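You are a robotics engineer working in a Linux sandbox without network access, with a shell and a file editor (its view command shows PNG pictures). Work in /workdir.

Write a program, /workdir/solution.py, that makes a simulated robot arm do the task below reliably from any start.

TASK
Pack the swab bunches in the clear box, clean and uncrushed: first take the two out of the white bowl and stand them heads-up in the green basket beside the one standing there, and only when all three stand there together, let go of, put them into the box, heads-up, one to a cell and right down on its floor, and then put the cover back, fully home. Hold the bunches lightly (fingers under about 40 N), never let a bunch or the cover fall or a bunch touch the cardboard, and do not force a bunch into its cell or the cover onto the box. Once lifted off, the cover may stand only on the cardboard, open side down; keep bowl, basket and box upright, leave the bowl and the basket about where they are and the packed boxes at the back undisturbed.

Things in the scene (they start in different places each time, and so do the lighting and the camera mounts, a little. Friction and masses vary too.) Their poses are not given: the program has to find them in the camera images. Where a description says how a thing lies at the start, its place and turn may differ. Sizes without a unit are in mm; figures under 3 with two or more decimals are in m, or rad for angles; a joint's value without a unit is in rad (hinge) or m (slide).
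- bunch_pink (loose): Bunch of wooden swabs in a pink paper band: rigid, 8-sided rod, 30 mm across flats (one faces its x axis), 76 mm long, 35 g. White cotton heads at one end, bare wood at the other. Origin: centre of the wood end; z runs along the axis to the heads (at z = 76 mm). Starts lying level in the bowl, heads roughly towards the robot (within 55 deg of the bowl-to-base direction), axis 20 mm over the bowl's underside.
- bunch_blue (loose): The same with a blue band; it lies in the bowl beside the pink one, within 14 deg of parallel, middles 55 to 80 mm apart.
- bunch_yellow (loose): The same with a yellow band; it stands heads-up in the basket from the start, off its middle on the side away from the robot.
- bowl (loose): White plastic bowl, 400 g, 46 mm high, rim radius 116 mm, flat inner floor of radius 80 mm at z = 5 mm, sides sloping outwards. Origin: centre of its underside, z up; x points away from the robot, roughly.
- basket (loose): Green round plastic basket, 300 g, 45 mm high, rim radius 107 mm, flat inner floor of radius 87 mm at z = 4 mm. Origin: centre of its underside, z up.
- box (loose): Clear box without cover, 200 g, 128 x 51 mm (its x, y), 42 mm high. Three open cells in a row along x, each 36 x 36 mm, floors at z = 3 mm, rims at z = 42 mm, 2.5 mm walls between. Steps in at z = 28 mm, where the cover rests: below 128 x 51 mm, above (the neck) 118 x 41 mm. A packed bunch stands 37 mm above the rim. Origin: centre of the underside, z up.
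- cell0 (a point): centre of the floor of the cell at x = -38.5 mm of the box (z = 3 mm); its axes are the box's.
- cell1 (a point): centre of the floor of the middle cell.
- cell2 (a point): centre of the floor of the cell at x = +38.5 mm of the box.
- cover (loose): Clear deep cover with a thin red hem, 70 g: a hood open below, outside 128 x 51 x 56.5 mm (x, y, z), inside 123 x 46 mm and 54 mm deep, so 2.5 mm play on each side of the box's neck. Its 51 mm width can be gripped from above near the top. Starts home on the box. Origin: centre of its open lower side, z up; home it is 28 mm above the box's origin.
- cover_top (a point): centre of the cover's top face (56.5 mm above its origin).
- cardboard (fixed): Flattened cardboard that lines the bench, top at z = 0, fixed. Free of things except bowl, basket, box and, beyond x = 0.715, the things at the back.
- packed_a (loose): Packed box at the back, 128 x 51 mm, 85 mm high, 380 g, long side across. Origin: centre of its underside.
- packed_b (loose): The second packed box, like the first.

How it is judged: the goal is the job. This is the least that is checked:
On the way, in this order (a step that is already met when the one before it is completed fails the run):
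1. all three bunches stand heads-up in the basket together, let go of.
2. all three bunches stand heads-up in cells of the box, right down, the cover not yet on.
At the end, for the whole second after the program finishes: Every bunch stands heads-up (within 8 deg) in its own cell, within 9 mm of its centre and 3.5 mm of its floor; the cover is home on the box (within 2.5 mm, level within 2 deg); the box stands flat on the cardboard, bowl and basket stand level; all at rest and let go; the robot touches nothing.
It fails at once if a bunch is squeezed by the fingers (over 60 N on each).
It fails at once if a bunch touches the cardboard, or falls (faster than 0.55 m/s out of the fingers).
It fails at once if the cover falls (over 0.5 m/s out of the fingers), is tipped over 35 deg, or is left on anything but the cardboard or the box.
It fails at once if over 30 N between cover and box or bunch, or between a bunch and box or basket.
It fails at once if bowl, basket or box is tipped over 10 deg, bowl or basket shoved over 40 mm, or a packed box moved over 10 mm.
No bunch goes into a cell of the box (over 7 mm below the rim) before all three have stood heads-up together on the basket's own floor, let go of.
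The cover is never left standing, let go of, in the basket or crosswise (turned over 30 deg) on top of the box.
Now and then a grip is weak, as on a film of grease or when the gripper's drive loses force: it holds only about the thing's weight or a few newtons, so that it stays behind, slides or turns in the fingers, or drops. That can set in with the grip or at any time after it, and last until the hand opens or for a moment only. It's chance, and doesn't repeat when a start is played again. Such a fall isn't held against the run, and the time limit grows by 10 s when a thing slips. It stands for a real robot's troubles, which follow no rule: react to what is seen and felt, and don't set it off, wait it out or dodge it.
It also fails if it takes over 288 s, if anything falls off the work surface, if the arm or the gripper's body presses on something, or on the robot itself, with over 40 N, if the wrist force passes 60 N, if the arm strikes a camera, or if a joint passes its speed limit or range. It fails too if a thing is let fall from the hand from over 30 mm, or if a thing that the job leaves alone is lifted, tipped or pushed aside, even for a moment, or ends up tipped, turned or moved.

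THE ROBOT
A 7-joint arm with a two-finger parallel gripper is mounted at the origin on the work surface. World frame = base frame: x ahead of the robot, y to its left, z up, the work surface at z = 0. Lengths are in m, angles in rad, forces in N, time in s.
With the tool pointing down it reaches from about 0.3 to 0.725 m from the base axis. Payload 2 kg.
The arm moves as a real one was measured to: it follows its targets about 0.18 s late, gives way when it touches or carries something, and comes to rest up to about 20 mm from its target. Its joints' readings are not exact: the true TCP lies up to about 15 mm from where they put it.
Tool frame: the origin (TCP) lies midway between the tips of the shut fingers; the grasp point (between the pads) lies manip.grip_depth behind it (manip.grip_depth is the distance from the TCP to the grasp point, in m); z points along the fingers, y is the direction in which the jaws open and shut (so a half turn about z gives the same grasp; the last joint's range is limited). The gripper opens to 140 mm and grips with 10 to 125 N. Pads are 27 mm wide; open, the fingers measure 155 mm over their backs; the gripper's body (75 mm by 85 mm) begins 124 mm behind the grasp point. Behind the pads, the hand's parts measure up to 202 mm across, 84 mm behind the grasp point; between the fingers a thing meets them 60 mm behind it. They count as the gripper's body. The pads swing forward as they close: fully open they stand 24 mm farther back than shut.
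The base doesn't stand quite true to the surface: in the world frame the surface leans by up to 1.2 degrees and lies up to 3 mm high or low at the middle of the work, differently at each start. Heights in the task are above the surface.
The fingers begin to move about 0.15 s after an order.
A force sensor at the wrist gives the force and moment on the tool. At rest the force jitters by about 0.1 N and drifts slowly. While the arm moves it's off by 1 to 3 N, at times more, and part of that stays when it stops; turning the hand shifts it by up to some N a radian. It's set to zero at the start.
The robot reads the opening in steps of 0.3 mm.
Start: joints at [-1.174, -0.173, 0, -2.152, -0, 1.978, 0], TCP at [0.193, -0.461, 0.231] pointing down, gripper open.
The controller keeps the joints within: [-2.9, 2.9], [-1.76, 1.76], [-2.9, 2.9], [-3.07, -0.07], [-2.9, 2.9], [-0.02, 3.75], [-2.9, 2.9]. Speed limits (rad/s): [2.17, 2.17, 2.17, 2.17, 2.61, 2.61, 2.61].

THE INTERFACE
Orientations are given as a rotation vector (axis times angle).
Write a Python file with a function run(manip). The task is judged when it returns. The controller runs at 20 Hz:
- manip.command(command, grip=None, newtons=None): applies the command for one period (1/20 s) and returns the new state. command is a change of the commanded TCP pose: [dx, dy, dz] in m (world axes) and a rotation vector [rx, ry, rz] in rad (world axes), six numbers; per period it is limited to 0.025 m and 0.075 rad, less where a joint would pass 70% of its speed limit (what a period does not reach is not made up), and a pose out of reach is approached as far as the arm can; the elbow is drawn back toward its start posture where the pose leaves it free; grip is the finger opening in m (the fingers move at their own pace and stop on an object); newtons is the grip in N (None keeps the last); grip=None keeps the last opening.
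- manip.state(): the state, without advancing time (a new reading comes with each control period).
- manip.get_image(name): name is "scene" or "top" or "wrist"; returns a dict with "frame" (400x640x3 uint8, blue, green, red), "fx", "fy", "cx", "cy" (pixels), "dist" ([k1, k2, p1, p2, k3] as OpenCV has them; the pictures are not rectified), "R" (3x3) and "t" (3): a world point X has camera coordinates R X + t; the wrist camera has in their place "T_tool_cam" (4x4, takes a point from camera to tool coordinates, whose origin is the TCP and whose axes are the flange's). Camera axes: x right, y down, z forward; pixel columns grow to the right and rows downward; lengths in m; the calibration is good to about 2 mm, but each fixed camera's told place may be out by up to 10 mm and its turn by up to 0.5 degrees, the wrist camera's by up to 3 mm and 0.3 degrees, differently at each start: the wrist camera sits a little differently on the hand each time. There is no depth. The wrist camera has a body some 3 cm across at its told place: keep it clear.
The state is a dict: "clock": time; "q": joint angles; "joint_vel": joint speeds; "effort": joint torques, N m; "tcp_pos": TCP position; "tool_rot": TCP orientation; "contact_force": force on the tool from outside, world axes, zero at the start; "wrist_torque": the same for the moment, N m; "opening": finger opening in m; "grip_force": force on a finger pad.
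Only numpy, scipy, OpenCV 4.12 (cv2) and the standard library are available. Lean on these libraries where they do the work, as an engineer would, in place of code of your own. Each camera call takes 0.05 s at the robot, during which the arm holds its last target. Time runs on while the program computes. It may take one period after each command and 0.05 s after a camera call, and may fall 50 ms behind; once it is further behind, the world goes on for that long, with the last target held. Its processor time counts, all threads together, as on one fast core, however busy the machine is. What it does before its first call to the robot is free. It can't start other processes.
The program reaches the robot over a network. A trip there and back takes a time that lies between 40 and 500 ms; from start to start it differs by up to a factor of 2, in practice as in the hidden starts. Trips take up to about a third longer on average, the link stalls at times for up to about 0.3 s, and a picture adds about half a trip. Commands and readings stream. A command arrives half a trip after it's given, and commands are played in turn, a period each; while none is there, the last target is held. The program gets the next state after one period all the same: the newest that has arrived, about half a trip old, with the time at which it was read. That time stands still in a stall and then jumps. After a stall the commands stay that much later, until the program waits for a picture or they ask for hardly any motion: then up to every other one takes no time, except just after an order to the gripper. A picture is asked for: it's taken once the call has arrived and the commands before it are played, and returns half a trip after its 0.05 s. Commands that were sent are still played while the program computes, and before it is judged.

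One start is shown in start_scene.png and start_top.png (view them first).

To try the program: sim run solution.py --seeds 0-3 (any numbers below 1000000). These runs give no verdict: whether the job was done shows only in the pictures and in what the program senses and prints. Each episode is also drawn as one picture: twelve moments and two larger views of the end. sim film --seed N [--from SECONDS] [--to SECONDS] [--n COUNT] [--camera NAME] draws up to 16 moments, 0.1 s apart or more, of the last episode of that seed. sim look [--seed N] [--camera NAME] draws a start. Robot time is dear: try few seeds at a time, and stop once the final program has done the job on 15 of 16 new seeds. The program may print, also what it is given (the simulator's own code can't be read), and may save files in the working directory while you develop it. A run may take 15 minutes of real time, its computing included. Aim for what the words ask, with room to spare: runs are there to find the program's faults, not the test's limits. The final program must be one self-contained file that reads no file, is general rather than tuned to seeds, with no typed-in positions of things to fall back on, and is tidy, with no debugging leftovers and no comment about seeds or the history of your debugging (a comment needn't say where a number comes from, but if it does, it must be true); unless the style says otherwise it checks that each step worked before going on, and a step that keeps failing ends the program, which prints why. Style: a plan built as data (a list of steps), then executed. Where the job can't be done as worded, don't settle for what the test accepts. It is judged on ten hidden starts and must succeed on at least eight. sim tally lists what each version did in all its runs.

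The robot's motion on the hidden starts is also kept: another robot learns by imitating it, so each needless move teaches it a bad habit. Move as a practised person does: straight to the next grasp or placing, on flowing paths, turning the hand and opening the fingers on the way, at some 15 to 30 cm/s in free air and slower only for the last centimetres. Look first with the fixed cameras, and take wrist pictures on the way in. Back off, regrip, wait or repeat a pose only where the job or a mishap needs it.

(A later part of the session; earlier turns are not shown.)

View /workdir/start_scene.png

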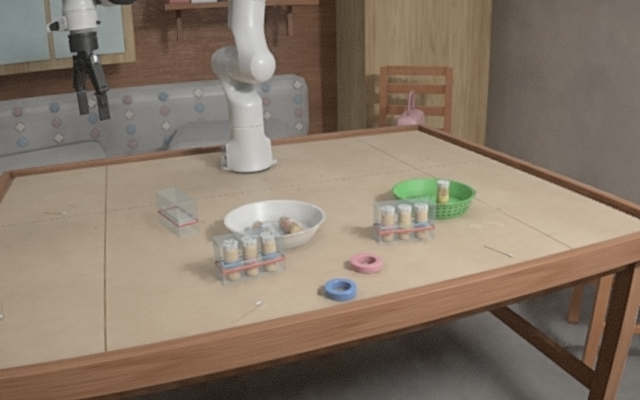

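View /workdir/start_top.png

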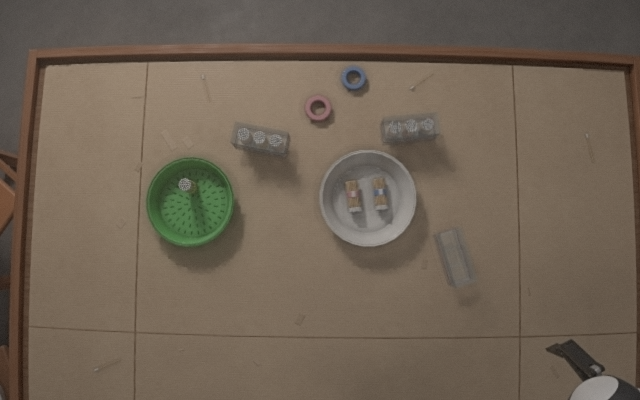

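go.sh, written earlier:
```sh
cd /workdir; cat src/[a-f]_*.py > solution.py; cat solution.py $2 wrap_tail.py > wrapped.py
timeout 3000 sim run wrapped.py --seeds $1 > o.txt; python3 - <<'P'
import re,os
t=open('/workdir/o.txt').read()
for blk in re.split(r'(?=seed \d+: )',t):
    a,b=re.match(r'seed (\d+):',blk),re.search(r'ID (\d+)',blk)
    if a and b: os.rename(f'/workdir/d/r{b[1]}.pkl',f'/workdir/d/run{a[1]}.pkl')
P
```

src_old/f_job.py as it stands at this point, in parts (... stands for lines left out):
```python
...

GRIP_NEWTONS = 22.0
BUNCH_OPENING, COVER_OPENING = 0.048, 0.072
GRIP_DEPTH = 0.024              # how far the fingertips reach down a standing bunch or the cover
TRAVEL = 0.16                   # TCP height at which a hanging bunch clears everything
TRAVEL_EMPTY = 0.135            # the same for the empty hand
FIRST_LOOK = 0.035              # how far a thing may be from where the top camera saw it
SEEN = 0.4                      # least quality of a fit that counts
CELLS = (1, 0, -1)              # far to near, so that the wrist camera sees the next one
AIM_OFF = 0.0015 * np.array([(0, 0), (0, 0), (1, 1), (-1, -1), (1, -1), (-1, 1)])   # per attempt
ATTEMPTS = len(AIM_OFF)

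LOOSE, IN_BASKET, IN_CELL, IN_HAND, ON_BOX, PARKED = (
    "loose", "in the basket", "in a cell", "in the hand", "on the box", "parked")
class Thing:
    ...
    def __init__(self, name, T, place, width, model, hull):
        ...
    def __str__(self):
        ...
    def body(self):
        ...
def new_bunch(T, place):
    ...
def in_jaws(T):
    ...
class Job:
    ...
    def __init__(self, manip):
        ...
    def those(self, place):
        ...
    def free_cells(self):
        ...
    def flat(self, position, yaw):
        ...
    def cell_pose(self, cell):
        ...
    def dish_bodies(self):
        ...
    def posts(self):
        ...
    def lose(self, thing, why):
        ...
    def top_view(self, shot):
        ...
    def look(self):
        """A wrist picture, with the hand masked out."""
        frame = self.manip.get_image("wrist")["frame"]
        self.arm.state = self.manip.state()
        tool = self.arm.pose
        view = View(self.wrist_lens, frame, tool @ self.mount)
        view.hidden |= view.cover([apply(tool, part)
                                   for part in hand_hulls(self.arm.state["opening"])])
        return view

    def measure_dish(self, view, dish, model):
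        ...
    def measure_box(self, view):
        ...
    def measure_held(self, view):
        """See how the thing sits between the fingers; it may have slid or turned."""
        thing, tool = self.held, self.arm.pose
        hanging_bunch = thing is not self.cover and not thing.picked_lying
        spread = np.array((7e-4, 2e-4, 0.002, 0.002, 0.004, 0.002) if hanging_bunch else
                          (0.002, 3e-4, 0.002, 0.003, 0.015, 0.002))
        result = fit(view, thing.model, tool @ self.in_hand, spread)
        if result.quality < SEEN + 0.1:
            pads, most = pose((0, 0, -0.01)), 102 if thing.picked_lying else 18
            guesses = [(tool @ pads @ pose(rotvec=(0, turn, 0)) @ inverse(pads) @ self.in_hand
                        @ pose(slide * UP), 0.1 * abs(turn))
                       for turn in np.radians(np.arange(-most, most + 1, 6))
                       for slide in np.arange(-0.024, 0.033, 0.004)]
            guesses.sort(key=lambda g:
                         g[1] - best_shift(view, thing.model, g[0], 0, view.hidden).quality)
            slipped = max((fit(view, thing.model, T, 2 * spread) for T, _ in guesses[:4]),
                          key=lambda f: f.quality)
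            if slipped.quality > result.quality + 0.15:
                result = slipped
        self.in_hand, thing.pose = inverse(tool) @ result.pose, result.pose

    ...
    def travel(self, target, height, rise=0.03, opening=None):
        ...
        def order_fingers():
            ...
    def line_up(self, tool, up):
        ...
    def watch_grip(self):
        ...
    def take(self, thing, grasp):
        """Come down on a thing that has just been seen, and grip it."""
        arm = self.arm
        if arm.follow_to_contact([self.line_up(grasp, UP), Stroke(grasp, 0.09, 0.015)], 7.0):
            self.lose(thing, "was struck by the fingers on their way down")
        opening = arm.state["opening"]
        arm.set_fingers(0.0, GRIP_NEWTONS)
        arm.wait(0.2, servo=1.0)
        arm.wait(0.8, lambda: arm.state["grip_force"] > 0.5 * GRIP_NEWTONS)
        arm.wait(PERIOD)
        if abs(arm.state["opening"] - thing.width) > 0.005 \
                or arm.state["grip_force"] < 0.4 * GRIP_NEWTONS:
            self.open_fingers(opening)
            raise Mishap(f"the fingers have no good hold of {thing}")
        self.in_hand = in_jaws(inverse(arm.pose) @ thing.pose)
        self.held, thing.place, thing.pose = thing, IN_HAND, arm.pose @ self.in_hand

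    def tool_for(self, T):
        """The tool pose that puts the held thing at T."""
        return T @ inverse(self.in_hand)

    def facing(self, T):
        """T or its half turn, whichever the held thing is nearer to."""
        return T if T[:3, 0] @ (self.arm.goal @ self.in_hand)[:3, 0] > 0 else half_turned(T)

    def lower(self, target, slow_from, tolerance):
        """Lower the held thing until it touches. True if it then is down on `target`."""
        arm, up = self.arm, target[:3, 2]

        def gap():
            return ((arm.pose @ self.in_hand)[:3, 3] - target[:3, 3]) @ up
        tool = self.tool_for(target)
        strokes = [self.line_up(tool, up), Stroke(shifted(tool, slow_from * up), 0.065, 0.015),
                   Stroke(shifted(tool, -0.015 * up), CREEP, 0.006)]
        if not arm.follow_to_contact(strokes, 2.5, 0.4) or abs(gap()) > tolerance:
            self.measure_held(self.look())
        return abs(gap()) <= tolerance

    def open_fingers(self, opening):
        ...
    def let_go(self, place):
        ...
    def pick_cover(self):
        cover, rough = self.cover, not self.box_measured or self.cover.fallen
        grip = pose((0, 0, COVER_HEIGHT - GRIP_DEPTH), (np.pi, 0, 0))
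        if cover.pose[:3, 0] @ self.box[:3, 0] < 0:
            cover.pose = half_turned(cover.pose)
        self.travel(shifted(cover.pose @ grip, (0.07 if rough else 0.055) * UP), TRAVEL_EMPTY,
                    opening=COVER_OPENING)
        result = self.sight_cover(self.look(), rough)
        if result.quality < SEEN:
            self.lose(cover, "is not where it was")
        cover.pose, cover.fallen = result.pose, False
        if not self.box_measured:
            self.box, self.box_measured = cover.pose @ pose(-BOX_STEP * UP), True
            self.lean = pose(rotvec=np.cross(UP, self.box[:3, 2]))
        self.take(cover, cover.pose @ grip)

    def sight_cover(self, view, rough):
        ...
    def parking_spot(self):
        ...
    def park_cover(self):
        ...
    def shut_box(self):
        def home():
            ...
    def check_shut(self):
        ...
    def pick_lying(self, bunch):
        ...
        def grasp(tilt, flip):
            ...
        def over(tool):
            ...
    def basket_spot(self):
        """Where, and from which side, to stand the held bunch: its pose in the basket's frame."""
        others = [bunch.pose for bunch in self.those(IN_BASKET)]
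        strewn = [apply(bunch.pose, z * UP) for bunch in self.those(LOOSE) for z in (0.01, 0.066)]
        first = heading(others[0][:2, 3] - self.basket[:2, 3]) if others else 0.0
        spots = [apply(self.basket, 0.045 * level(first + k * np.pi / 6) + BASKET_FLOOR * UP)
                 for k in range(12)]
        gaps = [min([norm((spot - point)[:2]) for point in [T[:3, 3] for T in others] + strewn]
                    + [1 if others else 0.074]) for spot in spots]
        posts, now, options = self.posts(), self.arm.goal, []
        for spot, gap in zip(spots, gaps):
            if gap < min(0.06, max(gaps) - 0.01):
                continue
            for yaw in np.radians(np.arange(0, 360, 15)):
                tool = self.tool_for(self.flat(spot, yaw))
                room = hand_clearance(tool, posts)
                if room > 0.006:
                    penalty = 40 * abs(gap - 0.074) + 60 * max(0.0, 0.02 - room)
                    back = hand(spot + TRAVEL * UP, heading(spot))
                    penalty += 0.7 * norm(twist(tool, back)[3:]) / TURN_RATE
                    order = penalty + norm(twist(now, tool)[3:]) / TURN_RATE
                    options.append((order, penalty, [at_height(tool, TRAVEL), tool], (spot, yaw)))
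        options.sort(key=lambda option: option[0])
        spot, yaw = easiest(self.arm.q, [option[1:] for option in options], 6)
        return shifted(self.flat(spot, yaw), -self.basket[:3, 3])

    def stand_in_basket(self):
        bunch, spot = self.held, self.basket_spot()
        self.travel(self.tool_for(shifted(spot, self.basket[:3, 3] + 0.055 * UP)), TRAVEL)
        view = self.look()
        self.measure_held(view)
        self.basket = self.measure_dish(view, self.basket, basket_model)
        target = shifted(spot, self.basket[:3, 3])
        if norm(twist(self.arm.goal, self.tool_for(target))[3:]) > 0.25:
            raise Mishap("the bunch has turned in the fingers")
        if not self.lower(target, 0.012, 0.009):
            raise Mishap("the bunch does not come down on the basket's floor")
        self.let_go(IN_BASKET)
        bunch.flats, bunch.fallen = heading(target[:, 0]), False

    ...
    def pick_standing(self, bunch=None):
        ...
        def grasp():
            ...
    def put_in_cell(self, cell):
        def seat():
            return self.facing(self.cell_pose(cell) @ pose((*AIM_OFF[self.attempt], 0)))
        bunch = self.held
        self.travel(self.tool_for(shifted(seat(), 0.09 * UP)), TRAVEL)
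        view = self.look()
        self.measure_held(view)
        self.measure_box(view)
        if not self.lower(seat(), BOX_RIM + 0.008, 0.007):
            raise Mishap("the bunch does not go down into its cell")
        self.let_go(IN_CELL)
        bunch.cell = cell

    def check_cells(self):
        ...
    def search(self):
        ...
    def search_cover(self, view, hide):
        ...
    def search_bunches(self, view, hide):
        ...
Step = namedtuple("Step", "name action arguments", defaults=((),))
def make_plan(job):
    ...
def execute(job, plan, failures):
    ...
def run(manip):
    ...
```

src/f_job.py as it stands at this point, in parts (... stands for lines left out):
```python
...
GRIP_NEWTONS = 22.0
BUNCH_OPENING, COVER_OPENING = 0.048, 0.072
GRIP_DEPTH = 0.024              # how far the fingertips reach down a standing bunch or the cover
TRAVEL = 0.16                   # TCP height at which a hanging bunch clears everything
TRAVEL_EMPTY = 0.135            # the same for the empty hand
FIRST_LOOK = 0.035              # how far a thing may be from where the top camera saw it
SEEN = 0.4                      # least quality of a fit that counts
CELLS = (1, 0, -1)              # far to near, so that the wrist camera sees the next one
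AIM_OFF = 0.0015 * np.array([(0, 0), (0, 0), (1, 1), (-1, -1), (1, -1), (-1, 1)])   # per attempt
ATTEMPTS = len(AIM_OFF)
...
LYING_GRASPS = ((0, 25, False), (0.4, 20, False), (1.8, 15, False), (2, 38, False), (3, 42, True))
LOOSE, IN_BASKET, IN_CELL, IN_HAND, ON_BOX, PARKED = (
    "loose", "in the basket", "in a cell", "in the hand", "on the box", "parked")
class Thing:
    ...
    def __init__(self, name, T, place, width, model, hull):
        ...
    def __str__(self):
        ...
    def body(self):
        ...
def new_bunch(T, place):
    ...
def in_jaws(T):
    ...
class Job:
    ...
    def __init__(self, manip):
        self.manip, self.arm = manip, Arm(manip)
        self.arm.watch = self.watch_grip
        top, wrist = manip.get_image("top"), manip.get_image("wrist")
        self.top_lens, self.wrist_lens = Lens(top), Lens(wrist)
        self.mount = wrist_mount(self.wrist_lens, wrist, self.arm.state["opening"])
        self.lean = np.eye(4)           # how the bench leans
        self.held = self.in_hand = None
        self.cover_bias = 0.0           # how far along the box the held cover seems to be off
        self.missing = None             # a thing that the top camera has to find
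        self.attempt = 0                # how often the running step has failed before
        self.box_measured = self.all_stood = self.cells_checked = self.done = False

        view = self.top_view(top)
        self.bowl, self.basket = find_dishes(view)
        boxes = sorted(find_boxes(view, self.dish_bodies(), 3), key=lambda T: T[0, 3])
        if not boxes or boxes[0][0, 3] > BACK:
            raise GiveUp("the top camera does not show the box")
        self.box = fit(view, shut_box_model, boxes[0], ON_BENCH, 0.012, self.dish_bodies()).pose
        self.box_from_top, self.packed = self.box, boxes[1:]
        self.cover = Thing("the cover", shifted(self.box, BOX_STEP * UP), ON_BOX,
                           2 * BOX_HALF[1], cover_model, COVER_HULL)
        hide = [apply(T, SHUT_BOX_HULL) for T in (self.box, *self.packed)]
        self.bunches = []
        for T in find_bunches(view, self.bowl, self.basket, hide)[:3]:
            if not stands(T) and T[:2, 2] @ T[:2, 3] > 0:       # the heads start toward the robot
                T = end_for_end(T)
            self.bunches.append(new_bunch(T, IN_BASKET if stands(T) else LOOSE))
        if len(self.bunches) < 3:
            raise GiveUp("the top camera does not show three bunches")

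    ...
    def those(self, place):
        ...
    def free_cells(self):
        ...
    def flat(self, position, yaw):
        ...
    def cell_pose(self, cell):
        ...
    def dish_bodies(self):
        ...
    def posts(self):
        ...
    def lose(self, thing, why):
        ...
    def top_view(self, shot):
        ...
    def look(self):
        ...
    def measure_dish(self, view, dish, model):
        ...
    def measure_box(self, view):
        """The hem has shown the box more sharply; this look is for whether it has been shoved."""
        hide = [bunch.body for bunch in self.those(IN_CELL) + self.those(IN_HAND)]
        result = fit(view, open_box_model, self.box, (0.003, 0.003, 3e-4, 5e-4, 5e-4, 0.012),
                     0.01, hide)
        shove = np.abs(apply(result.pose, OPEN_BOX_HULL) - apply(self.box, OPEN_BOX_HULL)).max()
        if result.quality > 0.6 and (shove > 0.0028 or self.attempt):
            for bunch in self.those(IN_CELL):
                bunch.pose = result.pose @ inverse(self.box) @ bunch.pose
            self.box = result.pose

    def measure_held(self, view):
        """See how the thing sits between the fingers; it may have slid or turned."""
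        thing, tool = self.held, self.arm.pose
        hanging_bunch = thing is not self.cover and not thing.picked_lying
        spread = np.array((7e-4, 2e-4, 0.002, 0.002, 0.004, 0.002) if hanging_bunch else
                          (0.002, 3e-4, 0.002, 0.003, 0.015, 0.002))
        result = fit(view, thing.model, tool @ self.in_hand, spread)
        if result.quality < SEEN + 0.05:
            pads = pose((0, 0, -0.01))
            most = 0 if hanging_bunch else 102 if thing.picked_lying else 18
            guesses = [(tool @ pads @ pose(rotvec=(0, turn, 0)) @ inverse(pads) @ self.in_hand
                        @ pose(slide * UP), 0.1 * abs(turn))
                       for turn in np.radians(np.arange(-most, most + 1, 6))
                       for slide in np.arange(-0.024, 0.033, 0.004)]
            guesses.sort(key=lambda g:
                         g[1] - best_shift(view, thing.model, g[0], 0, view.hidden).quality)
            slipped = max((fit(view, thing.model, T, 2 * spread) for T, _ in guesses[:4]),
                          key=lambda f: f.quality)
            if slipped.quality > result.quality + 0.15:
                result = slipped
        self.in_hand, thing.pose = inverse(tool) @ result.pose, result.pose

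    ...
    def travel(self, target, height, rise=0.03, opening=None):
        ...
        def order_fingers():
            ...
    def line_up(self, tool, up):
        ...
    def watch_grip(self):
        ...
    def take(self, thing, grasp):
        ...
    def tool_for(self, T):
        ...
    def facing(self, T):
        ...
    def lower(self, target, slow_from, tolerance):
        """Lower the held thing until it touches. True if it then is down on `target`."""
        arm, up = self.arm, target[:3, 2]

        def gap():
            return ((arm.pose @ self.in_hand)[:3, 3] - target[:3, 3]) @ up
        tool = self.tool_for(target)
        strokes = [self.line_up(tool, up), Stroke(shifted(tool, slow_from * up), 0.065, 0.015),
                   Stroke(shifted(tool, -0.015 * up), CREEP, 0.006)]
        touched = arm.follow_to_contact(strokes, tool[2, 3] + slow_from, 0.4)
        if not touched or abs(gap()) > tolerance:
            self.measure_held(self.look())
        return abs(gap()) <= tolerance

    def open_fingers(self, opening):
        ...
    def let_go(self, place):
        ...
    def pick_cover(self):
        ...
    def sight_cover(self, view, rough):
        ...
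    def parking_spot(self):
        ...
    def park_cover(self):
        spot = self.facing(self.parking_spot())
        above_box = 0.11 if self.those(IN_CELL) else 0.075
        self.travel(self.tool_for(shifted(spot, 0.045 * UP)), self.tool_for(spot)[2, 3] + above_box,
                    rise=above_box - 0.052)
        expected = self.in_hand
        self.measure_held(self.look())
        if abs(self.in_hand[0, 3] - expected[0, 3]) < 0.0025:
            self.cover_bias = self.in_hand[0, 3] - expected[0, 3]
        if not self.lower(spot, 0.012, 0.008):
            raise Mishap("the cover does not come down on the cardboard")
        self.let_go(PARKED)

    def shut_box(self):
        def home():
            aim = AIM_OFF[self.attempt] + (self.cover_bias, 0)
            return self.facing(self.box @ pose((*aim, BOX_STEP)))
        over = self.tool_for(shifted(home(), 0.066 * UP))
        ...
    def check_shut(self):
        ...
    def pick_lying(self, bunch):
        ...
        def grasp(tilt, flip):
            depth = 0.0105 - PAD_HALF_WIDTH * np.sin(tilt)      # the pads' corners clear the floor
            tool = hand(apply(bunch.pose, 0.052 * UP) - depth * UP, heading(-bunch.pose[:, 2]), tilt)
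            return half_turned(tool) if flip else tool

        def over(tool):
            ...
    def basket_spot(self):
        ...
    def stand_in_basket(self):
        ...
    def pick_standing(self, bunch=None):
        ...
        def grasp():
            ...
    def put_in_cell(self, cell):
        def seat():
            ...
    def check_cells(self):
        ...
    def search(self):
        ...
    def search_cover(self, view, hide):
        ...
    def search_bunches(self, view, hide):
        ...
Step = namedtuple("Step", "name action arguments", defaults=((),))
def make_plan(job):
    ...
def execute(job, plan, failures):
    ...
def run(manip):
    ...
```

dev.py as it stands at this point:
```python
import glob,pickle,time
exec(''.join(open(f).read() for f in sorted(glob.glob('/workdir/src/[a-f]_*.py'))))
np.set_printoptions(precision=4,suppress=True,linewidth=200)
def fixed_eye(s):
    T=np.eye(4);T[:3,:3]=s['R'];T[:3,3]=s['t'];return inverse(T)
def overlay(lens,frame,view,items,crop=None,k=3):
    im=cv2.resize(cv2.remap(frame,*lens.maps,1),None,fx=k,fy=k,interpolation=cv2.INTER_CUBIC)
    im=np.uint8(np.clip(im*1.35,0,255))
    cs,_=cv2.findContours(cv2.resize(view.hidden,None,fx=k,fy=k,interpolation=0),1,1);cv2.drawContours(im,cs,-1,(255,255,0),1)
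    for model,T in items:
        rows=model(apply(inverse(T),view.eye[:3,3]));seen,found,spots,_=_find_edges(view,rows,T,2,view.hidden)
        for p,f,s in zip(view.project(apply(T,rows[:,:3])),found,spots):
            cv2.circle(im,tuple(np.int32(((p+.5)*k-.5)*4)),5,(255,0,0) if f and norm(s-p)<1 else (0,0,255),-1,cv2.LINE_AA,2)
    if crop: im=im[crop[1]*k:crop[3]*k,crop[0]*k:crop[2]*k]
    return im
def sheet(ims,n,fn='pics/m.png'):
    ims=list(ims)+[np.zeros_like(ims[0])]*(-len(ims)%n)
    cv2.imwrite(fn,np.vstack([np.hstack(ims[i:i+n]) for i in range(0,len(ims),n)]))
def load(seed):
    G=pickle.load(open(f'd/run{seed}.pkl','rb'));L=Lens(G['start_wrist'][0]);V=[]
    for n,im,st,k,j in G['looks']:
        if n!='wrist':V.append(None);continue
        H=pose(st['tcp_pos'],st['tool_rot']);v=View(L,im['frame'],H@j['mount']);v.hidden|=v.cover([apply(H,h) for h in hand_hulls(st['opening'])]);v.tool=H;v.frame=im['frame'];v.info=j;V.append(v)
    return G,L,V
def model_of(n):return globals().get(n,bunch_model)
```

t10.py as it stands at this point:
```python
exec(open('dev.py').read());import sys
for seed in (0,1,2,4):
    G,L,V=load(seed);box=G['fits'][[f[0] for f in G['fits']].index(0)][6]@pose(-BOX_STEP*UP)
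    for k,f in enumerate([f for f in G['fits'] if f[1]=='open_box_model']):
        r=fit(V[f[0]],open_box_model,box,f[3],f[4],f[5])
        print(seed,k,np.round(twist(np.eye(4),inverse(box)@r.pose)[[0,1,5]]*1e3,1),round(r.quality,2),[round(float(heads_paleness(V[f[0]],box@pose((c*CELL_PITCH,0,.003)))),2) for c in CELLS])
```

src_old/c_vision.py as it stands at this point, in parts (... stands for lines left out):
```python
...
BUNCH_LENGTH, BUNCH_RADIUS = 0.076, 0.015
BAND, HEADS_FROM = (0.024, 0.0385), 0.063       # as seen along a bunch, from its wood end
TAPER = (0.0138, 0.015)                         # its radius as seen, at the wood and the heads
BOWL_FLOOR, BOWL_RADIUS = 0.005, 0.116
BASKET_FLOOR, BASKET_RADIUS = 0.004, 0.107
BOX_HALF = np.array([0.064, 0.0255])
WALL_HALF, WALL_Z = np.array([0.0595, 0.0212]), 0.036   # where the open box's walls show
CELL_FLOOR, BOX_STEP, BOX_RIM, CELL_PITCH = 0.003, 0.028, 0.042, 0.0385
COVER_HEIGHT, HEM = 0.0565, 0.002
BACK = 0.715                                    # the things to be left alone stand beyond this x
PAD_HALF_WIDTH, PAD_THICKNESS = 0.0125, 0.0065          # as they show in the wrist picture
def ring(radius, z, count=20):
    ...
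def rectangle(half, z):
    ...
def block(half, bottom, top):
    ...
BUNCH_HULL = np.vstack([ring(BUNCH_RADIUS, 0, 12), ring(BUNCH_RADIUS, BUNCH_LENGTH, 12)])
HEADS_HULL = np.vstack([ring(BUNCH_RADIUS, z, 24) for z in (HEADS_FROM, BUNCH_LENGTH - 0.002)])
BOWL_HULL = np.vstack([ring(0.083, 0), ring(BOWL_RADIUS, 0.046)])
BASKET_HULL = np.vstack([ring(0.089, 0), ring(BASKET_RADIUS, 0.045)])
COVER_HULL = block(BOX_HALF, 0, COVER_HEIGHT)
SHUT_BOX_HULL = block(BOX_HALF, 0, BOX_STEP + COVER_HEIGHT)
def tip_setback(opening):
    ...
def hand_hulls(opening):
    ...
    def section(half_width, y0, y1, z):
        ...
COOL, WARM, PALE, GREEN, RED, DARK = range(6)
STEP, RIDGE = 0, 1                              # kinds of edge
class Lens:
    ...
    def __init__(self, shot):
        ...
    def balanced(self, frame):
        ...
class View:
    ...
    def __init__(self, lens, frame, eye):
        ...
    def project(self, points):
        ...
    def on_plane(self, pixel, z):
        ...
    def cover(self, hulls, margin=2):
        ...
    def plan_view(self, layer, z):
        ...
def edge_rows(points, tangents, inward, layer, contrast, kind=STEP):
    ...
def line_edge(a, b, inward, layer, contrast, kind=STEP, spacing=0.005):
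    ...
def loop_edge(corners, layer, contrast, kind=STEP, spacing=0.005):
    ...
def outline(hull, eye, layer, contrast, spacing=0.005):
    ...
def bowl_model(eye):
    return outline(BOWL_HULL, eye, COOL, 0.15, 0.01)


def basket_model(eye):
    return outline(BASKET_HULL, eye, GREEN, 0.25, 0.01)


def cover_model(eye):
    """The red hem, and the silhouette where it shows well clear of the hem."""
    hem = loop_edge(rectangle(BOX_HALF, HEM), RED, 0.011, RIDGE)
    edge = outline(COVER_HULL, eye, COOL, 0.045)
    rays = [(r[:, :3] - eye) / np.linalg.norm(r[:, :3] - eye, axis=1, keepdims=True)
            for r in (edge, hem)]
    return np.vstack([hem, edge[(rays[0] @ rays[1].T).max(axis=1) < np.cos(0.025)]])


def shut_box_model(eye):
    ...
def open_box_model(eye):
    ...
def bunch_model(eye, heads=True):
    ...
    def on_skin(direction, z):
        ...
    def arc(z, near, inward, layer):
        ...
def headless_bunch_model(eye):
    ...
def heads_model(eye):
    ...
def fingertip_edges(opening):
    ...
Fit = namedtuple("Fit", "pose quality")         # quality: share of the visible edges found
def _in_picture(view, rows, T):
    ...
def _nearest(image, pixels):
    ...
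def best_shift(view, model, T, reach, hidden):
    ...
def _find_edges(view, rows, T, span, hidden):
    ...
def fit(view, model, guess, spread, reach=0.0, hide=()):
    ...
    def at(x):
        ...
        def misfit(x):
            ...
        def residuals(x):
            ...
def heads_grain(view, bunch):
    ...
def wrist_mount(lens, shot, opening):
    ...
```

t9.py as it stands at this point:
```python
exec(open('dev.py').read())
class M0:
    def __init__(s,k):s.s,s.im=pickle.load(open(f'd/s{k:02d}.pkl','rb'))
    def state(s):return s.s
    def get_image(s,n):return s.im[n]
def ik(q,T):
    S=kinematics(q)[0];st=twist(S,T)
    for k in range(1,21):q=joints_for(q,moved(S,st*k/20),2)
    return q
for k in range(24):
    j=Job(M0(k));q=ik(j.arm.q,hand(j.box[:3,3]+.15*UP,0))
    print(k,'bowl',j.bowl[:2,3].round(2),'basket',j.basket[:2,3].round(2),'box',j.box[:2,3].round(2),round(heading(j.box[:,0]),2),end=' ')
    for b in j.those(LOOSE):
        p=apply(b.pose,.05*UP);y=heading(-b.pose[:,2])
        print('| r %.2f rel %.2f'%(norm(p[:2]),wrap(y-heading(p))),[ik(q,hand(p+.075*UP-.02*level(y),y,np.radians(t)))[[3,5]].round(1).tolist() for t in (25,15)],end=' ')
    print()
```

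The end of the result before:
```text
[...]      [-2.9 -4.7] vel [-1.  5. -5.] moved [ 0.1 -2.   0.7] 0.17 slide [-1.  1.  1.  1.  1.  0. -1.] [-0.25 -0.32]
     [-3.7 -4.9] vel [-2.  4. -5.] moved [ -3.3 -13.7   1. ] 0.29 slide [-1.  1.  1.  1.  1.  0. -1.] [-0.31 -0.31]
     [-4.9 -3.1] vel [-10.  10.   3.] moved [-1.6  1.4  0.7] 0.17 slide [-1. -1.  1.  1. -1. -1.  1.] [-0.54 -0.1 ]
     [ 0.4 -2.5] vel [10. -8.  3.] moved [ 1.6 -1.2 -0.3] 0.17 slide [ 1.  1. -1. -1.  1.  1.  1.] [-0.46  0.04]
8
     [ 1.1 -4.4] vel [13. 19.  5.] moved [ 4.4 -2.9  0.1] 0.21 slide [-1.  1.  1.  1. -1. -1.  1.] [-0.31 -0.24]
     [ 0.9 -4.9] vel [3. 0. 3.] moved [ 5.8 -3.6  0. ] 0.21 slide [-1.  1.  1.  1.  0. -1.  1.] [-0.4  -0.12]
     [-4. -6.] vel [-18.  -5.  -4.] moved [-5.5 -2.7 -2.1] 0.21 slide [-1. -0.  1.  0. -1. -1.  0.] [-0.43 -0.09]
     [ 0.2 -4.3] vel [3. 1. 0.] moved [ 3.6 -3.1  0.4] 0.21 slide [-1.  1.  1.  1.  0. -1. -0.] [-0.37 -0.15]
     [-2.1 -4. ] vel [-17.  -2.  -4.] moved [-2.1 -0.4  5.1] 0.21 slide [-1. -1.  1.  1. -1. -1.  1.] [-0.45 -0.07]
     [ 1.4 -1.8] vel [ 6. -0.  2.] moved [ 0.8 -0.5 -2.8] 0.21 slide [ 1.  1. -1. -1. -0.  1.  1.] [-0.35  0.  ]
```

```bash
cd /workdir && python3 - <<'P'
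def sub(f,a,b):
    t=open(f).read();assert t.count(a)==1,(f,a,t.count(a));open(f,'w').write(t.replace(a,b))
A,B,C,D,E,F=['src/'+x for x in('a_head.py','b_arm.py','c_vision.py','d_survey.py','e_reach.py','f_job.py')]
sub(F,'''        self.arm.state = self.manip.state()
        tool = self.arm.pose
        view = View(self.wrist_lens, frame, tool @ self.mount)
        view.hidden |= view.cover([apply(tool, part)
                                   for part in hand_hulls(self.arm.state["opening"])])
        return view
''','''        state = self.arm.state = self.manip.state()
        tool = kinematics(state["q"] - PICTURE_AGE * np.array(state["joint_vel"]))[0]
        view = View(self.wrist_lens, frame, tool @ self.mount)
        view.hidden |= view.cover([apply(tool, part) for part in hand_hulls(state["opening"])])
        return view
''')
sub(F,'''SEEN = 0.4 ''','''PICTURE_AGE = 0.07              # a picture is this much older than the state read after it
SEEN = 0.4 ''')
sub(F,'''        """The hem has shown the box more sharply; this look is for whether it has been shoved."""
''','''        """The open box is faint, so the picture counts in full only if it has been shoved."""
''')
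sub(F,'''        shove = np.abs(apply(result.pose, OPEN_BOX_HULL) - apply(self.box, OPEN_BOX_HULL)).max()
        if result.quality > 0.6 and (shove > 0.0028 or self.attempt):
            for bunch in self.those(IN_CELL):
                bunch.pose = result.pose @ inverse(self.box) @ bunch.pose
            self.box = result.pose
''','''        if result.quality > 0.6:
            step = twist(self.box, result.pose)
            shoved = self.attempt or norm(step * LEVER) > 0.0035
            self.box = moved(self.box, step if shoved else 0.35 * step)
            for bunch in self.those(IN_CELL):
                bunch.pose = self.cell_pose(bunch.cell)
''')
sub(F,'''        thing, tool = self.held, self.arm.pose
        hanging_bunch''','''        thing, tool = self.held, view.eye @ inverse(self.mount)
        hanging_bunch''')
sub(F,'''        if result.quality < SEEN + 0.05:
            pads = pose((0, 0, -0.01))
            most = 0 if hanging_bunch else 102 if thing.picked_lying else 18
''','''        # A hanging bunch can only slide along itself, which shows when it touches down.
        if result.quality < SEEN + 0.05 and not hanging_bunch:
            pads, most = pose((0, 0, -0.01)), 102 if thing.picked_lying else 18
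''')
sub(F,'''        """Lower the held thing until it touches. True if it then is down on `target`."""''',
'''        """Lower the held thing until it touches. True if that is at most `tolerance` too high."""''')
sub(F,'''Stroke(shifted(tool, -0.015 * up), CREEP, 0.006)]''','''Stroke(shifted(tool, -0.025 * up), CREEP, 0.006)]''')
sub(F,'''        if not touched or abs(gap()) > tolerance:
            self.measure_held(self.look())
        return abs(gap()) <= tolerance
''','''        if not touched or gap() > tolerance:
            self.measure_held(self.look())
        return gap() <= tolerance and (touched or gap() > -0.01)
''')
sub(F,"self.lower(target, 0.012, 0.009)","self.lower(target, 0.018, 0.017)")
sub(F,"self.lower(seat(), BOX_RIM + 0.008, 0.007)","self.lower(seat(), BOX_RIM + 0.008, GRIP_DEPTH)")
sub(F,"apply(bunch.pose, 0.052 * UP)","apply(bunch.pose, 0.054 * UP)")
sub(F,'''                if room > 0.006:
                    penalty = 40 * abs(gap - 0.074) + 60 * max(0.0, 0.02 - room)
''','''                if room > -0.003:
                    penalty = 40 * abs(gap - 0.074) + np.interp(room, (-0.003, 0.006, 0.02), (6, 1, 0))
''')
sub(F,"self.basket[:3, 3] + 0.055 * UP","self.basket[:3, 3] + 0.05 * UP")
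sub('dev.py',"H=pose(st['tcp_pos'],st['tool_rot']);","H=kinematics(st['q']-PICTURE_AGE*st['joint_vel'])[0];")
P
cat > t10.py <<'E'
exec(open('dev.py').read());import sys
for seed in sys.argv[1:]:
    G,L,V=load(seed);f=G['fits'][[f[0] for f in G['fits']].index(0)];box=fit(V[0],cover_model,*f[2:6]).pose@pose(-BOX_STEP*UP)
    print(seed,*[np.round(twist(np.eye(4),inverse(box)@fit(V[f[0]],open_box_model,box,f[3],f[4],f[5]).pose)[[0,1,5]]*1e3,1) for f in G['fits'] if f[1]=='open_box_model'],end=' ')
    f=G['fits'][-1]
    print('final',np.round(twist(np.eye(4),inverse(box@pose(BOX_STEP*UP))@fit(V[f[0]],cover_model,box@pose(BOX_STEP*UP),*f[3:6]).pose)*1e3,1) if f[1]=='cover_model' else '', np.abs(kinematics(G['ticks'][500][1]['q'])[0][:3,3]-G['ticks'][500][1]['tcp_pos']).max())
E
timeout 100 python3 t10.py 0 1 2 3 4 5 8
```

```text
0 [ 0.4 -0.7 -5.5] [ 0.4  0.5 -0. ] [-0.2  0.7  4.6] [ 0.8  0.8 -3.9] final [-1.7 -0.7  0.1  0.5  3.8 -5. ] 3.660377640435364e-06
1 [-1.1 -1.8 -4.7] [-0.5 -0.7  2.4] [-4.  -0.6  3.6] [ -0.3  -0.4 -10.4] final [-0.5 -1.5  1.6 -3.4 -2.4 -1.6] 3.6324085878336465e-06
2 [ 0.2 -1.4  1.1] [ 0.8 -0.7  4.1] [0.1 0.1 0.9] [ 0.   0.5 -0.8] final [-0.9 -1.5 -0.3  2.6  7.6 -5.3] 3.5177069773323355e-06
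3 [ 0.3 -0.5 -0.4] [-1.3  0.1 -3.4] [-0.6  0.7  0.8] [-2.  -0.  -3.4] [-2.1  0.2 -2.5] [ -3.6  -0.6 -18.9] final  3.7497830004951105e-06
4 [-0.4 -0.4 -5.3] [ 0.2 -0.  -6.7] [-0.7  1.1 -7.4] [ 0.2  0.6 -7.7] final [-1.7 -1.4  1.  -5.5  3.  -3.7] 3.6799504262198524e-06
5 [-0.  -0.1 -4.1] [0.4 0.4 1.5] [-0.2  0.6  3.8] [-0.8  1.1 -6.7] final [-1.2 -1.2  0.8  1.7 -7.5 -3.8] 3.299459539030103e-06
8 [ 0.2 -2.4 -4.3] [ 0.8 -1.6 -7.1] [-0.9 -2.3 -3.4] [-2.4 -0.7 -7.4] [-3.1 -0.6 -8.7] final [ -3.4  -2.    0.7  -1.4   2.  -14.6] 3.766673135410792e-06
```

```bash
cd /workdir && cat > t20.py <<'E'
exec(open('dev.py').read());R=[];O=[]
for k in range(24):
    s,im=pickle.load(open(f'd/s{k:02d}.pkl','rb'));w=im['wrist'];L=Lens(w);told=np.array(w['T_tool_cam']);m=wrist_mount(L,w,s['opening'])
    R.append(np.r_[twist(told,m),apply(m@inverse(told),[0,0,.08])-[0,0,.08]]*1e3)
R=np.array(R);print(R.mean(0).round(2),R.std(0).round(2),told)
for seed in (0,1,2,4,5,8):
    G,L,V=load(seed);o=[]
    for i,v in enumerate(V):
        if v is None:continue
        op=G['looks'][i][2]['opening'];rows=fingertip_edges(op);v.hidden[3:-3,3:-3]=0
        r=fit(v,lambda e:rows,v.tool,(.002,.002,.0005,1e-4,1e-4,1e-4),.004)
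        if G['looks'][i][4]['held'] is None:o.append((round(op*1e3),*(apply(inverse(v.tool),r.pose[:3,3])[:2]*1e3).round(1).tolist(),round(float(r.quality),1)))
    print(seed,o)
E
timeout 100 python3 t20.py
```

```text
[-0.21  0.13 -0.28 -0.58  0.04 -1.21 -0.22  0.21 -0.27] [1.15 1.1  1.25 0.39 0.12 0.74 1.15 1.12 1.25] [[-0.0001  0.9708  0.2401 -0.0802]
 [-1.      0.     -0.0005  0.0215]
 [-0.0005 -0.2401  0.9708 -0.2223]
 [ 0.      0.      0.      1.    ]]
0 [(72, -0.2, -0.1, 0.8), (48, -0.9, 0.1, 0.8), (48, -0.8, 0.1, 0.9), (52, 0.1, 0.9, 0.6), (52, 0.7, 0.9, 0.6), (52, -0.7, 0.4, 0.7), (72, -0.3, -0.1, 0.9), (72, -0.3, 0.0, 0.9), (72, -0.3, -0.0, 0.9)]
1 [(72, 0.5, -0.3, 0.6), (48, -0.1, -0.0, 0.6), (48, -0.6, 0.3, 0.8), (48, -0.2, -0.0, 0.7), (52, 0.6, 0.5, 0.5), (52, -0.5, -0.0, 0.8), (52, -0.4, -0.1, 0.8), (72, 0.4, -0.2, 0.6), (72, -0.2, -0.0, 1.0), (72, 0.0, -0.2, 0.7)]
2 [(72, -0.4, 0.1, 0.7), (48, 0.8, 0.4, 0.7), (48, -0.8, 0.0, 0.8), (52, -0.1, 0.6, 0.7), (52, 0.3, 0.2, 0.5), (52, -0.5, 0.1, 0.5), (72, 0.8, -0.0, 0.7), (72, -0.5, -0.8, 0.6), (72, 0.1, 0.2, 0.7)]
4 [(72, -0.5, 0.2, 0.7), (48, 0.5, 0.5, 0.7), (48, -0.7, 0.4, 0.8), (52, 0.2, 0.9, 0.6), (52, -0.2, 0.8, 0.6), (52, -0.9, 0.5, 0.7), (52, -0.8, 0.5, 0.7), (72, -0.5, 0.2, 0.7), (72, -0.5, 0.1, 0.7), (72, -0.1, 0.3, 0.7)]
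5 [(72, -0.5, 0.1, 0.8), (48, -1.1, 0.4, 0.6), (48, -0.8, 0.2, 0.9), (52, 0.4, 0.0, 0.5), (52, 0.2, 0.6, 0.6), (52, -0.8, 0.2, 0.9), (50, -0.6, 0.5, 0.8), (72, -0.4, -0.0, 1.0), (72, -0.5, 0.1, 0.9)]
8 [(72, -0.3, 0.1, 0.7), (48, 0.2, -0.2, 0.6), (48, 0.1, 0.8, 0.5), (48, -0.9, 0.4, 0.5), (52, 0.0, 0.6, 0.4), (52, -0.5, 0.2, 0.7), (52, 1.4, 1.8, 0.4), (50, 0.0, 0.2, 0.6), (72, -0.5, 0.1, 0.8), (72, 0.0, 0.3, 0.7)]
```

```bash
cd /workdir && python3 - <<'P'
def sub(f,a,b):
    t=open(f).read();assert t.count(a)==1,(f,a,t.count(a));open(f,'w').write(t.replace(a,b))
A,B,C,D,E,F=['src/'+x for x in('a_head.py','b_arm.py','c_vision.py','d_survey.py','e_reach.py','f_job.py')]
sub(F,'''            shoved = self.attempt or norm(step * LEVER) > 0.0035
            self.box = moved(self.box, step if shoved else 0.35 * step)
''','''            if not self.attempt and norm(step[:3]) < 0.005:
                step *= 0.35 / max(1.0, norm(step[:3]) / 0.002)
            self.box = moved(self.box, step)
''')
sub(F,'''        self.cover_bias = 0.0           # how far along the box the held cover seems to be off
''','''        self.drift = np.zeros(3)        # how far the box seems to move as the hand comes down
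''')
sub(F,'''        arm.wait(0.2, servo=1.0)
''','''        arm.wait(0.1, servo=1.0)
        if thing is self.cover:         # a last look, before the fingers get there
            result = fit(self.look(), cover_model, thing.pose, (0.002,) * 3 + (0.002, 0.002, 0.005))
            thing.pose = result.pose if result.quality > 0.6 else thing.pose
        else:
            arm.wait(0.1, servo=1.0)
''')
sub(F,'''        if not self.box_measured:
            self.box, self.box_measured = cover.pose @ pose(-BOX_STEP * UP), True
            self.lean = pose(rotvec=np.cross(UP, self.box[:3, 2]))
        self.take(cover, cover.pose @ grip)
''','''        first_look, self.box_measured = not self.box_measured, True
        if first_look:
            self.box = cover.pose @ pose(-BOX_STEP * UP)
            self.lean = pose(rotvec=np.cross(UP, self.box[:3, 2]))
        self.take(cover, cover.pose @ grip)
        if first_look:
            self.drift = (cover.taken_from[0] - result.pose)[:3, 3] * (1, 1, 0)
''')
sub(F,'''        expected = self.in_hand
        self.measure_held(self.look())
        if abs(self.in_hand[0, 3] - expected[0, 3]) < 0.0025:
            self.cover_bias = self.in_hand[0, 3] - expected[0, 3]
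''','''        self.measure_held(self.look())
''')
sub(F,'''            aim = AIM_OFF[self.attempt] + (self.cover_bias, 0)
            return self.facing(self.box @ pose((*aim, BOX_STEP)))
''','''            return self.aim(self.box @ pose(BOX_STEP * UP))
''')
sub(F,'''            return self.facing(self.cell_pose(cell) @ pose((*AIM_OFF[self.attempt], 0)))
''','''            return self.aim(self.cell_pose(cell))
''')
sub(F,'''    def lower(self''','''    def aim(self, T):
        """Where to put the held thing for it to end up at T on the box."""
        return self.facing(shifted(T @ pose((*AIM_OFF[self.attempt], 0)), 0.7 * self.drift))

    def lower(self''')
P
time bash go.sh 3,7,9,12; cat o.txt | grep -v "fit \(bowl\)"
```

```text
seed 3: ran (72.42 s, 0.7 s of it while the program computed)
  peaks (forces smoothed over 0.04 s; joint_speed as a share of its limit): {'wrist_N': 8.97, 'joint_speed': 0.49}
  printed:
       0.0 s  lift the cover
          fit cover_model 0.95 [  0.8  -1.1  -1.6 -22.8 -17.3   5.3]
          fit cover_model 0.92 [ 1.4  1.7 -0.7 -0.5  0.3  1.5]
       4.5 s  stand the cover on the cardboard
              the cover has stayed behind
       5.3 s  lift the cover
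          fit cover_model 0.69 [-2.2  6.3 -0.4 -1.3  8.6  5.6]
          fit cover_model 0.69 [-0.1  0.6 -0.6 -2.  12.9  7.1]
          fit cover_model 0.68 [  5.5   2.9 -15.4  -1.4  13.5   8.1]
          fit cover_model 0.56 [  1.3   2.9 -20.6  12.4   5.7  -2.6]
          fit cover_model 0.48 [ 1.3 -0.5  4.9 38.6 11.4  1.9]
          fit cover_model 0.22 [ 1.8  3.5  0.2  0.1  0.4 -0.6]
       8.2 s  stand the cover on the cardboard
          fit cover_model 0.95 [-1.9 -0.2  0.5  1.6  4.5  0.7]
          down True [-0.6 -0.4 -2.5] open 50.0 23.8
      11.1 s  pick up bunch 2
          fit headless_bunch_model 0.78 [ -0.2  -2.2   1.4 -14.5   2.3  -0. ]
      15.6 s  stand bunch 2 in the basket
          fit bunch_model 0.76 [ 0.4 -0.1 -1.2  0.6 24.  -0. ]
          fit basket_model 0.73 [  0.4  -1.  -10.9   0.2   2.3   0. ]
          down True [ 0.7 -0.7  2.9] open 28.5 21.7
      20.4 s  pick up bunch 3
          fit headless_bunch_model 0.55 [ -0.1  -4.3   2.3 -64.    1.6  -0. ]
      25.0 s  stand bunch 3 in the basket
          fit bunch_model 0.68 [ 0.  -0.1 -2.1 -0.6 28.4  0. ]
          fit basket_model 0.89 [10.7 12.9 11.9  9.1 -2.1  0. ]
          down True [ 1.4 -0.1  5.1] open 28.5 21.8
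      30.4 s  take a bunch for cell 2
          fit basket_model 1.0 [  0.  -12.8   1.2   1.9  -2.4   0. ]
          fit heads_model 0.96 [ 0.5  0.8 -0.2 -0.  -0.  -0. ]
          fit heads_model 0.57 [ 3.8 -0.8 -0.3  0.  -0.  -0. ]
          fit heads_model 0.79 [-0.2  0.4 -0.2  0.  -0.   0. ]
      35.3 s  put a bunch in cell 2
          fit bunch_model 0.58 [-0.7 -0.1 -1.4 -0.  -0.5 -0. ]
          fit open_box_model 0.96 [ 0.5  2.3 -0.  -0.  -0.   2.5]
          down True [-1.  -0.5 -3.7] open 30.8 22.0
      41.3 s  take a bunch for cell 1
          fit basket_model 1.0 [ 1.2  1.8  0.5  2.  -1.3  0. ]
          fit heads_model 0.64 [-0.5 -0.5 -0.1  0.  -0.  -0. ]
      46.0 s  put a bunch in cell 1
          fit bunch_model 0.42 [-0.9 -0.  -2.5  0.1  2.9  0. ]
          fit open_box_model 0.88 [ 1.   1.9 -0.  -0.  -0.  -4.2]
          down True [-1.2  0.5  1.6] open 28.8 24.1
      52.1 s  take a bunch for cell 0
          fit basket_model 0.93 [-1.5 -1.4 -0.6  6.9 -2.6 -0. ]
          fit heads_model 0.5 [ 0.4 -0.9 -0.2  0.  -0.  -0. ]
      56.6 s  put a bunch in cell 0
          fit bunch_model 0.67 [-0.7 -0.1  2.9 -0.1 -3.2 -0. ]
          fit open_box_model 0.89 [-0.   2.1  0.  -0.  -0.   2.3]
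          down True [-1.2  0.7  5.8] open 28.8 24.3
      62.4 s  check the cells
          fit open_box_model 0.76 [-0.1  2.   0.  -0.  -0.  -7.2]
      63.5 s  pick up the cover
          fit cover_model 0.86 [-1.7 -1.4  0.1 -2.2  0.4 -1.3]
          fit cover_model 0.88 [ 1.4  1.1  0.2 -0.6  0.2  0.4]
      66.2 s  put the cover on the box
          fit cover_model 0.95 [-0.6 -0.3  0.2  0.9 -8.   0.8]
          down True [-1.2  0.4 -0.6] open 50.0 23.0
      70.0 s  check the cover
          fit cover_model 0.89 [ 2.2  0.9  0.4  0.7 -2.  -1.4]
    Done: the three bunches are packed and the cover is home.
    ID 75289187
seed 7: ran (72.42 s, 1.0 s of it while the program computed)
  peaks (forces smoothed over 0.04 s; joint_speed as a share of its limit): {'wrist_N': 8.82, 'joint_speed': 0.5}
  printed:
       0.0 s  lift the cover
          fit cover_model 0.93 [  4.6  -5.5   1.3   0.4 -19.1   6.9]
          fit cover_model 0.9 [-0.4  1.3 -1.4  0.5  0.4  1.1]
       4.4 s  stand the cover on the cardboard
          fit cover_model 0.98 [-0.4 -0.3  0.2 -0.4  0.8  1.1]
          down True [-0.1  0.1 -3.4] open 50.0 25.2
       7.2 s  pick up bunch 2
          fit headless_bunch_model 0.73 [-0.2  2.   0.6 10.8  2.1  0. ]
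      11.9 s  stand bunch 2 in the basket
          fit bunch_model 0.69 [ 1.6 -0.1  0.3  1.  10.2 -0. ]
          fit basket_model 0.82 [ 1.5 -0.8 -4.2 -0.3  2.6 -0. ]
          down True [ 1.1 -1.2  1.7] open 28.5 21.9
      16.8 s  pick up bunch 3
          fit headless_bunch_model 0.57 [ -0.1   0.6   2.5 -21.9   1.3  -0. ]
      21.2 s  stand bunch 3 in the basket
          fit bunch_model 0.36 [-0.5 -0.5  1.3  0.7 13.9 -0. ]
          fit bunch_model 0.48 [-1.3 -1.3  1.6  3.7 28.4 -0. ]
          fit bunch_model 0.52 [  3.5  -1.1  -2.4   2.7 -36.1   0. ]
          fit bunch_model 0.53 [-6.6 -0.5  3.8  0.9 -4.8 -0. ]
          fit bunch_model 0.35 [ 6.1 -0.7 -3.3 -0.5 -9.7 -0. ]
          fit basket_model 0.79 [15.3  8.4 10.5  6.   7.7 -0. ]
          down True [ 1.4 -0.3 16.2] open 28.8 21.0
      26.7 s  take a bunch for cell 2
          fit basket_model 0.98 [-4.2 -7.9  2.3  3.1 -1.8  0. ]
          fit heads_model 1.0 [-0.4  2.2 -0.2 -0.   0.   0. ]
          fit heads_model 0.32 [ 12.2 -13.   -0.3  -0.    0.    0. ]
              the bunch does not stand where it did
      29.8 s  search for the bunch
          fit basket_model 0.54 [ 2.3 -1.5  0.5  0.4 -0.   5.7]
          fit bunch_model 0.23 [  0.    1.4  -1.  141.2  -1.   -0. ]
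          fit bunch_model 0.32 [-0.  -0.9 -0.2  4.6 -2.4  0. ]
          fit bunch_model 0.2 [-0.1  3.9 -1.5 55.6 -0.4 -0. ]
      32.1 s  take a bunch for cell 2
          fit basket_model 0.9 [12.4  0.1  8.5  3.4 -3.4  0. ]
          fit heads_model 0.93 [ 0.4 -3.3 -0.2  0.  -0.  -0. ]
          fit heads_model 0.87 [-0.3 -3.7 -0.3  0.  -0.   0. ]
          fit heads_model 0.61 [-0.3 -7.7 -0.2  0.  -0.  -0. ]
      35.6 s  put a bunch in cell 2
          fit bunch_model 0.67 [-0.6 -0.  -1.8  0.2  1.4 -0. ]
          fit open_box_model 0.86 [ 1.6 -2.  -0.1 -0.  -0.  -5.7]
          down True [-0.6  0.  -4.9] open 30.1 22.0
      41.6 s  take a bunch for cell 1
          fit basket_model 0.88 [-0.5  2.4  1.6  5.  -2.8 -0. ]
          fit heads_model 0.61 [-0.5  0.4 -0.2  0.   0.   0. ]
      46.5 s  put a bunch in cell 1
          fit bunch_model 0.54 [-0.6  0.   0.1 -0.1 -2.6 -0. ]
          fit open_box_model 0.94 [ 1.3 -0.4 -0.1 -0.  -0.   1.5]
          down True [-1.5 -0.2 -0.1] open 29.1 21.9
      52.5 s  take a bunch for cell 0
          fit basket_model 1.0 [-0.2 -2.5 -0.2  7.4 -7.2 -0. ]
          fit heads_model 0.61 [ 0.9  1.6 -0.2  0.  -0.  -0. ]
      56.9 s  put a bunch in cell 0
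          fit bunch_model 0.62 [-0.1  0.  -1.6 -0.3 -0.2 -0. ]
          fit open_box_model 0.75 [ 0.6  0.5 -0.  -0.  -0.   0.1]
          down True [-1.2 -0.  -0.7] open 28.8 22.4
      62.6 s  check the cells
          fit open_box_model 0.62 [-5.2  1.1  0.  -0.  -0.  -9. ]
      63.7 s  pick up the cover
          fit cover_model 0.83 [-0.1 -2.   0.5 -1.7  0.3 -3.8]
          fit cover_model 0.86 [ 0.6  1.7 -0.6 -0.3  0.1  2.7]
      66.2 s  put the cover on the box
          fit cover_model 0.93 [-0.6 -0.3  0.3  0.1 -7.3  0.9]
          down True [-2.4  0.6 -1.3] open 50.0 23.0
      70.0 s  check the cover
          fit cover_model 0.84 [ 1.5  1.9  0.8  2.4 -4.  -4.6]
    Done: the three bunches are packed and the cover is home.
    ID 77509605
seed 9: ran (71.55 s, 0.65 s of it while the program computed)
  peaks (forces smoothed over 0.04 s; joint_speed as a share of its limit): {'wrist_N': 8.06, 'joint_speed': 0.51}
  printed:
       0.0 s  lift the cover
          fit cover_model 0.86 [-12.6  -6.4   5.3 -20.6  12.5 -65.7]
          fit cover_model 0.82 [ 0.3  1.5 -0.1 -0.2  0.2  1.8]
       4.5 s  stand the cover on the cardboard
          fit cover_model 0.68 [ -0.4  -0.4   0.1   1.  -13.7   0.4]
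          down True [-0.7 -0.   1.5] open 50.0 23.4
       7.2 s  pick up bunch 2
          fit headless_bunch_model 0.7 [ -0.   -3.8   1.1 -61.3   0.5  -0. ]
      11.0 s  stand bunch 2 in the basket
          fit bunch_model 0.59 [ 1.3 -0.1 -2.1 -0.1 13.  -0. ]
          fit basket_model 0.57 [-10.5 -10.4 -10.1   2.9   1.3   0. ]
          down True [ 0.6 -1.1  2.2] open 28.8 21.8
      15.6 s  pick up bunch 3
          fit headless_bunch_model 0.5 [-0.  -1.3  0.5 -1.4 -0.7 -0. ]
      20.2 s  stand bunch 3 in the basket
          fit bunch_model 0.71 [-1.  -0.1 -0.5  0.  11.1 -0. ]
          fit basket_model 0.86 [12.9  9.5 12.   6.6 -3.6  0. ]
          down True [ 1.  -0.8  4.8] open 28.8 22.1
      25.0 s  take a bunch for cell 2
          fit basket_model 0.98 [-2.8 -8.  -0.2  0.7 -3.1  0. ]
          fit heads_model 0.96 [ 0.1  0.  -0.3 -0.  -0.  -0. ]
          fit heads_model 0.54 [-1.5  0.  -0.3  0.  -0.   0. ]
          fit heads_model 0.46 [ 5.4 -3.3 -0.2  0.   0.   0. ]
              the bunch does not stand where it did
      27.9 s  search for the bunch
          fit basket_model 0.9 [ 0.1 -2.2  0.7  0.5  0.1  0.3]
          fit bunch_model 0.25 [  0.1   0.2   2.8 -40.5   0.7  -0. ]
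          fit bunch_model 0.24 [-0.   7.4  2.1 47.8 -2.3 -0. ]
          fit bunch_model 0.19 [  0.1   5.5  -0.2 239.   -0.8   0. ]
      30.2 s  take a bunch for cell 2
          fit basket_model 1.0 [ 0.6 -9.   1.2  1.9 -3.2  0. ]
          fit heads_model 0.57 [-2.1 -0.8 -0.3  0.  -0.   0. ]
          fit heads_model 1.0 [-2.2 -1.1 -0.1 -0.  -0.  -0. ]
          fit heads_model 0.57 [-2.4  0.7 -0.1  0.   0.   0. ]
      33.6 s  put a bunch in cell 2
          fit bunch_model 0.75 [-0.5 -0.1 -1.9 -0.2 -1.7 -0. ]
          fit open_box_model 0.98 [-0.9 -0.9 -0.  -0.  -0.  -7.4]
          down True [-1.2  0.4 -2.2] open 29.5 22.6
      39.9 s  take a bunch for cell 1
          fit basket_model 0.89 [-1.9  1.8  1.5  3.8 -2.1 -0. ]
          fit heads_model 0.54 [ 2.  -0.3 -0.2  0.   0.   0. ]
      44.8 s  put a bunch in cell 1
          fit bunch_model 0.52 [-0.3  0.  -2.3 -0.5 -1.5 -0. ]
          fit open_box_model 1.0 [-0.  -0.5 -0.1 -0.  -0.   5.6]
          down True [-0.1 -0.1 -1.8] open 30.1 22.7
      51.0 s  take a bunch for cell 0
          fit basket_model 0.89 [ 0.1 -1.3 -0.7  4.9 -8.8 -0. ]
          fit heads_model 0.57 [ 0.8  2.4 -0.1  0.  -0.  -0. ]
      55.7 s  put a bunch in cell 0
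          fit bunch_model 0.75 [-0.4  0.  -1.8 -0.3 -1.8 -0. ]
          fit open_box_model 0.88 [-1.4 -0.1 -0.1 -0.  -0.   0.8]
          down True [-0.9  0.7 -2.1] open 28.8 21.9
      62.0 s  check the cells
          fit open_box_model 0.63 [-4.   1.1 -0.1 -0.  -0.  -3.9]
      63.1 s  pick up the cover
          fit cover_model 0.94 [-1.4 -1.9  0.6 -1.9  0.3 -0.2]
          fit cover_model 0.84 [ 0.5  1.6 -0.8 -0.4  0.1  0.2]
      65.6 s  put the cover on the box
          fit cover_model 0.9 [-0.7 -0.2  1.3 -0.2 -9.2  0.4]
          down True [0.1 0.8 1.3] open 50.0 23.1
      69.2 s  check the cover
          fit cover_model 0.79 [  1.1   1.2  -1.3   0.6 -10.7  -6.2]
    Done: the three bunches are packed and the cover is home.
    ID 76765782
seed 12: ran (32.41 s, 0.45 s of it while the program computed)
  peaks (forces smoothed over 0.04 s; joint_speed as a share of its limit): {'wrist_N': 9.62, 'joint_speed': 0.5}
  printed:
       0.0 s  lift the cover
          fit cover_model 0.88 [  6.7 -16.2   7.6 -26.9 -26.5  28.8]
          fit cover_model 0.93 [-0.9  2.3 -0.7 -0.3  0.5 -1.1]
       5.3 s  stand the cover on the cardboard
          fit cover_model 0.93 [ 0.  -0.4  1.1  0.2 -0.5  0.4]
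          down True [-0.2 -0.7 -1.5] open 50.0 23.3
       8.3 s  pick up bunch 2
          fit headless_bunch_model 0.77 [-0.1  1.6  2.4 29.3  1.2  0. ]
      12.8 s  stand bunch 2 in the basket
          fit bunch_model 0.72 [ 0.7 -0.3 -0.9  0.9 22.2 -0. ]
          fit basket_model 0.48 [  1.6 -14.9  -9.9   0.9   0.5   0. ]
          down True [ 1.  -1.4  0.4] open 28.8 21.7
      17.6 s  pick up bunch 3
          fit headless_bunch_model 0.5 [-0.1 -1.   2.   1.6  1.5  0. ]
      22.2 s  stand bunch 3 in the basket
              the bunch has stayed behind
      23.1 s  pick up bunch 3
          fit headless_bunch_model 0.52 [-0.1  2.3 -1.2 -2.8  0.8 -0. ]
      26.1 s  stand bunch 3 in the basket
          fit bunch_model 0.7 [ 0.  -0.3 -0.9  0.6 33.3 -0. ]
          fit basket_model 0.0 [ 0. -0. -0.  0. -0. -0.]
          fit bunch_model 0.7 [ 0.5 -0.  -0.7 -0.4 15.4  0. ]
          down False [ 7.9 -6.2 31.8] open 28.8 21.5
              the bunch does not come down on the basket's floor
      31.0 s  stand bunch 3 in the basket
    Stopped: no hand pose for the next move is within reach and clear of the things.
    ID 78281563
seed 3 drawn, picture: /workdir/pics/film_45_3.png
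seed 7 drawn, picture: /workdir/pics/film_45_7.png
seed 9 drawn, picture: /workdir/pics/film_45_9.png
seed 12 drawn, picture: /workdir/pics/film_45_12.png
4 run

real	1m31.389s
user	0m0.057s
sys	0m0.020s
```

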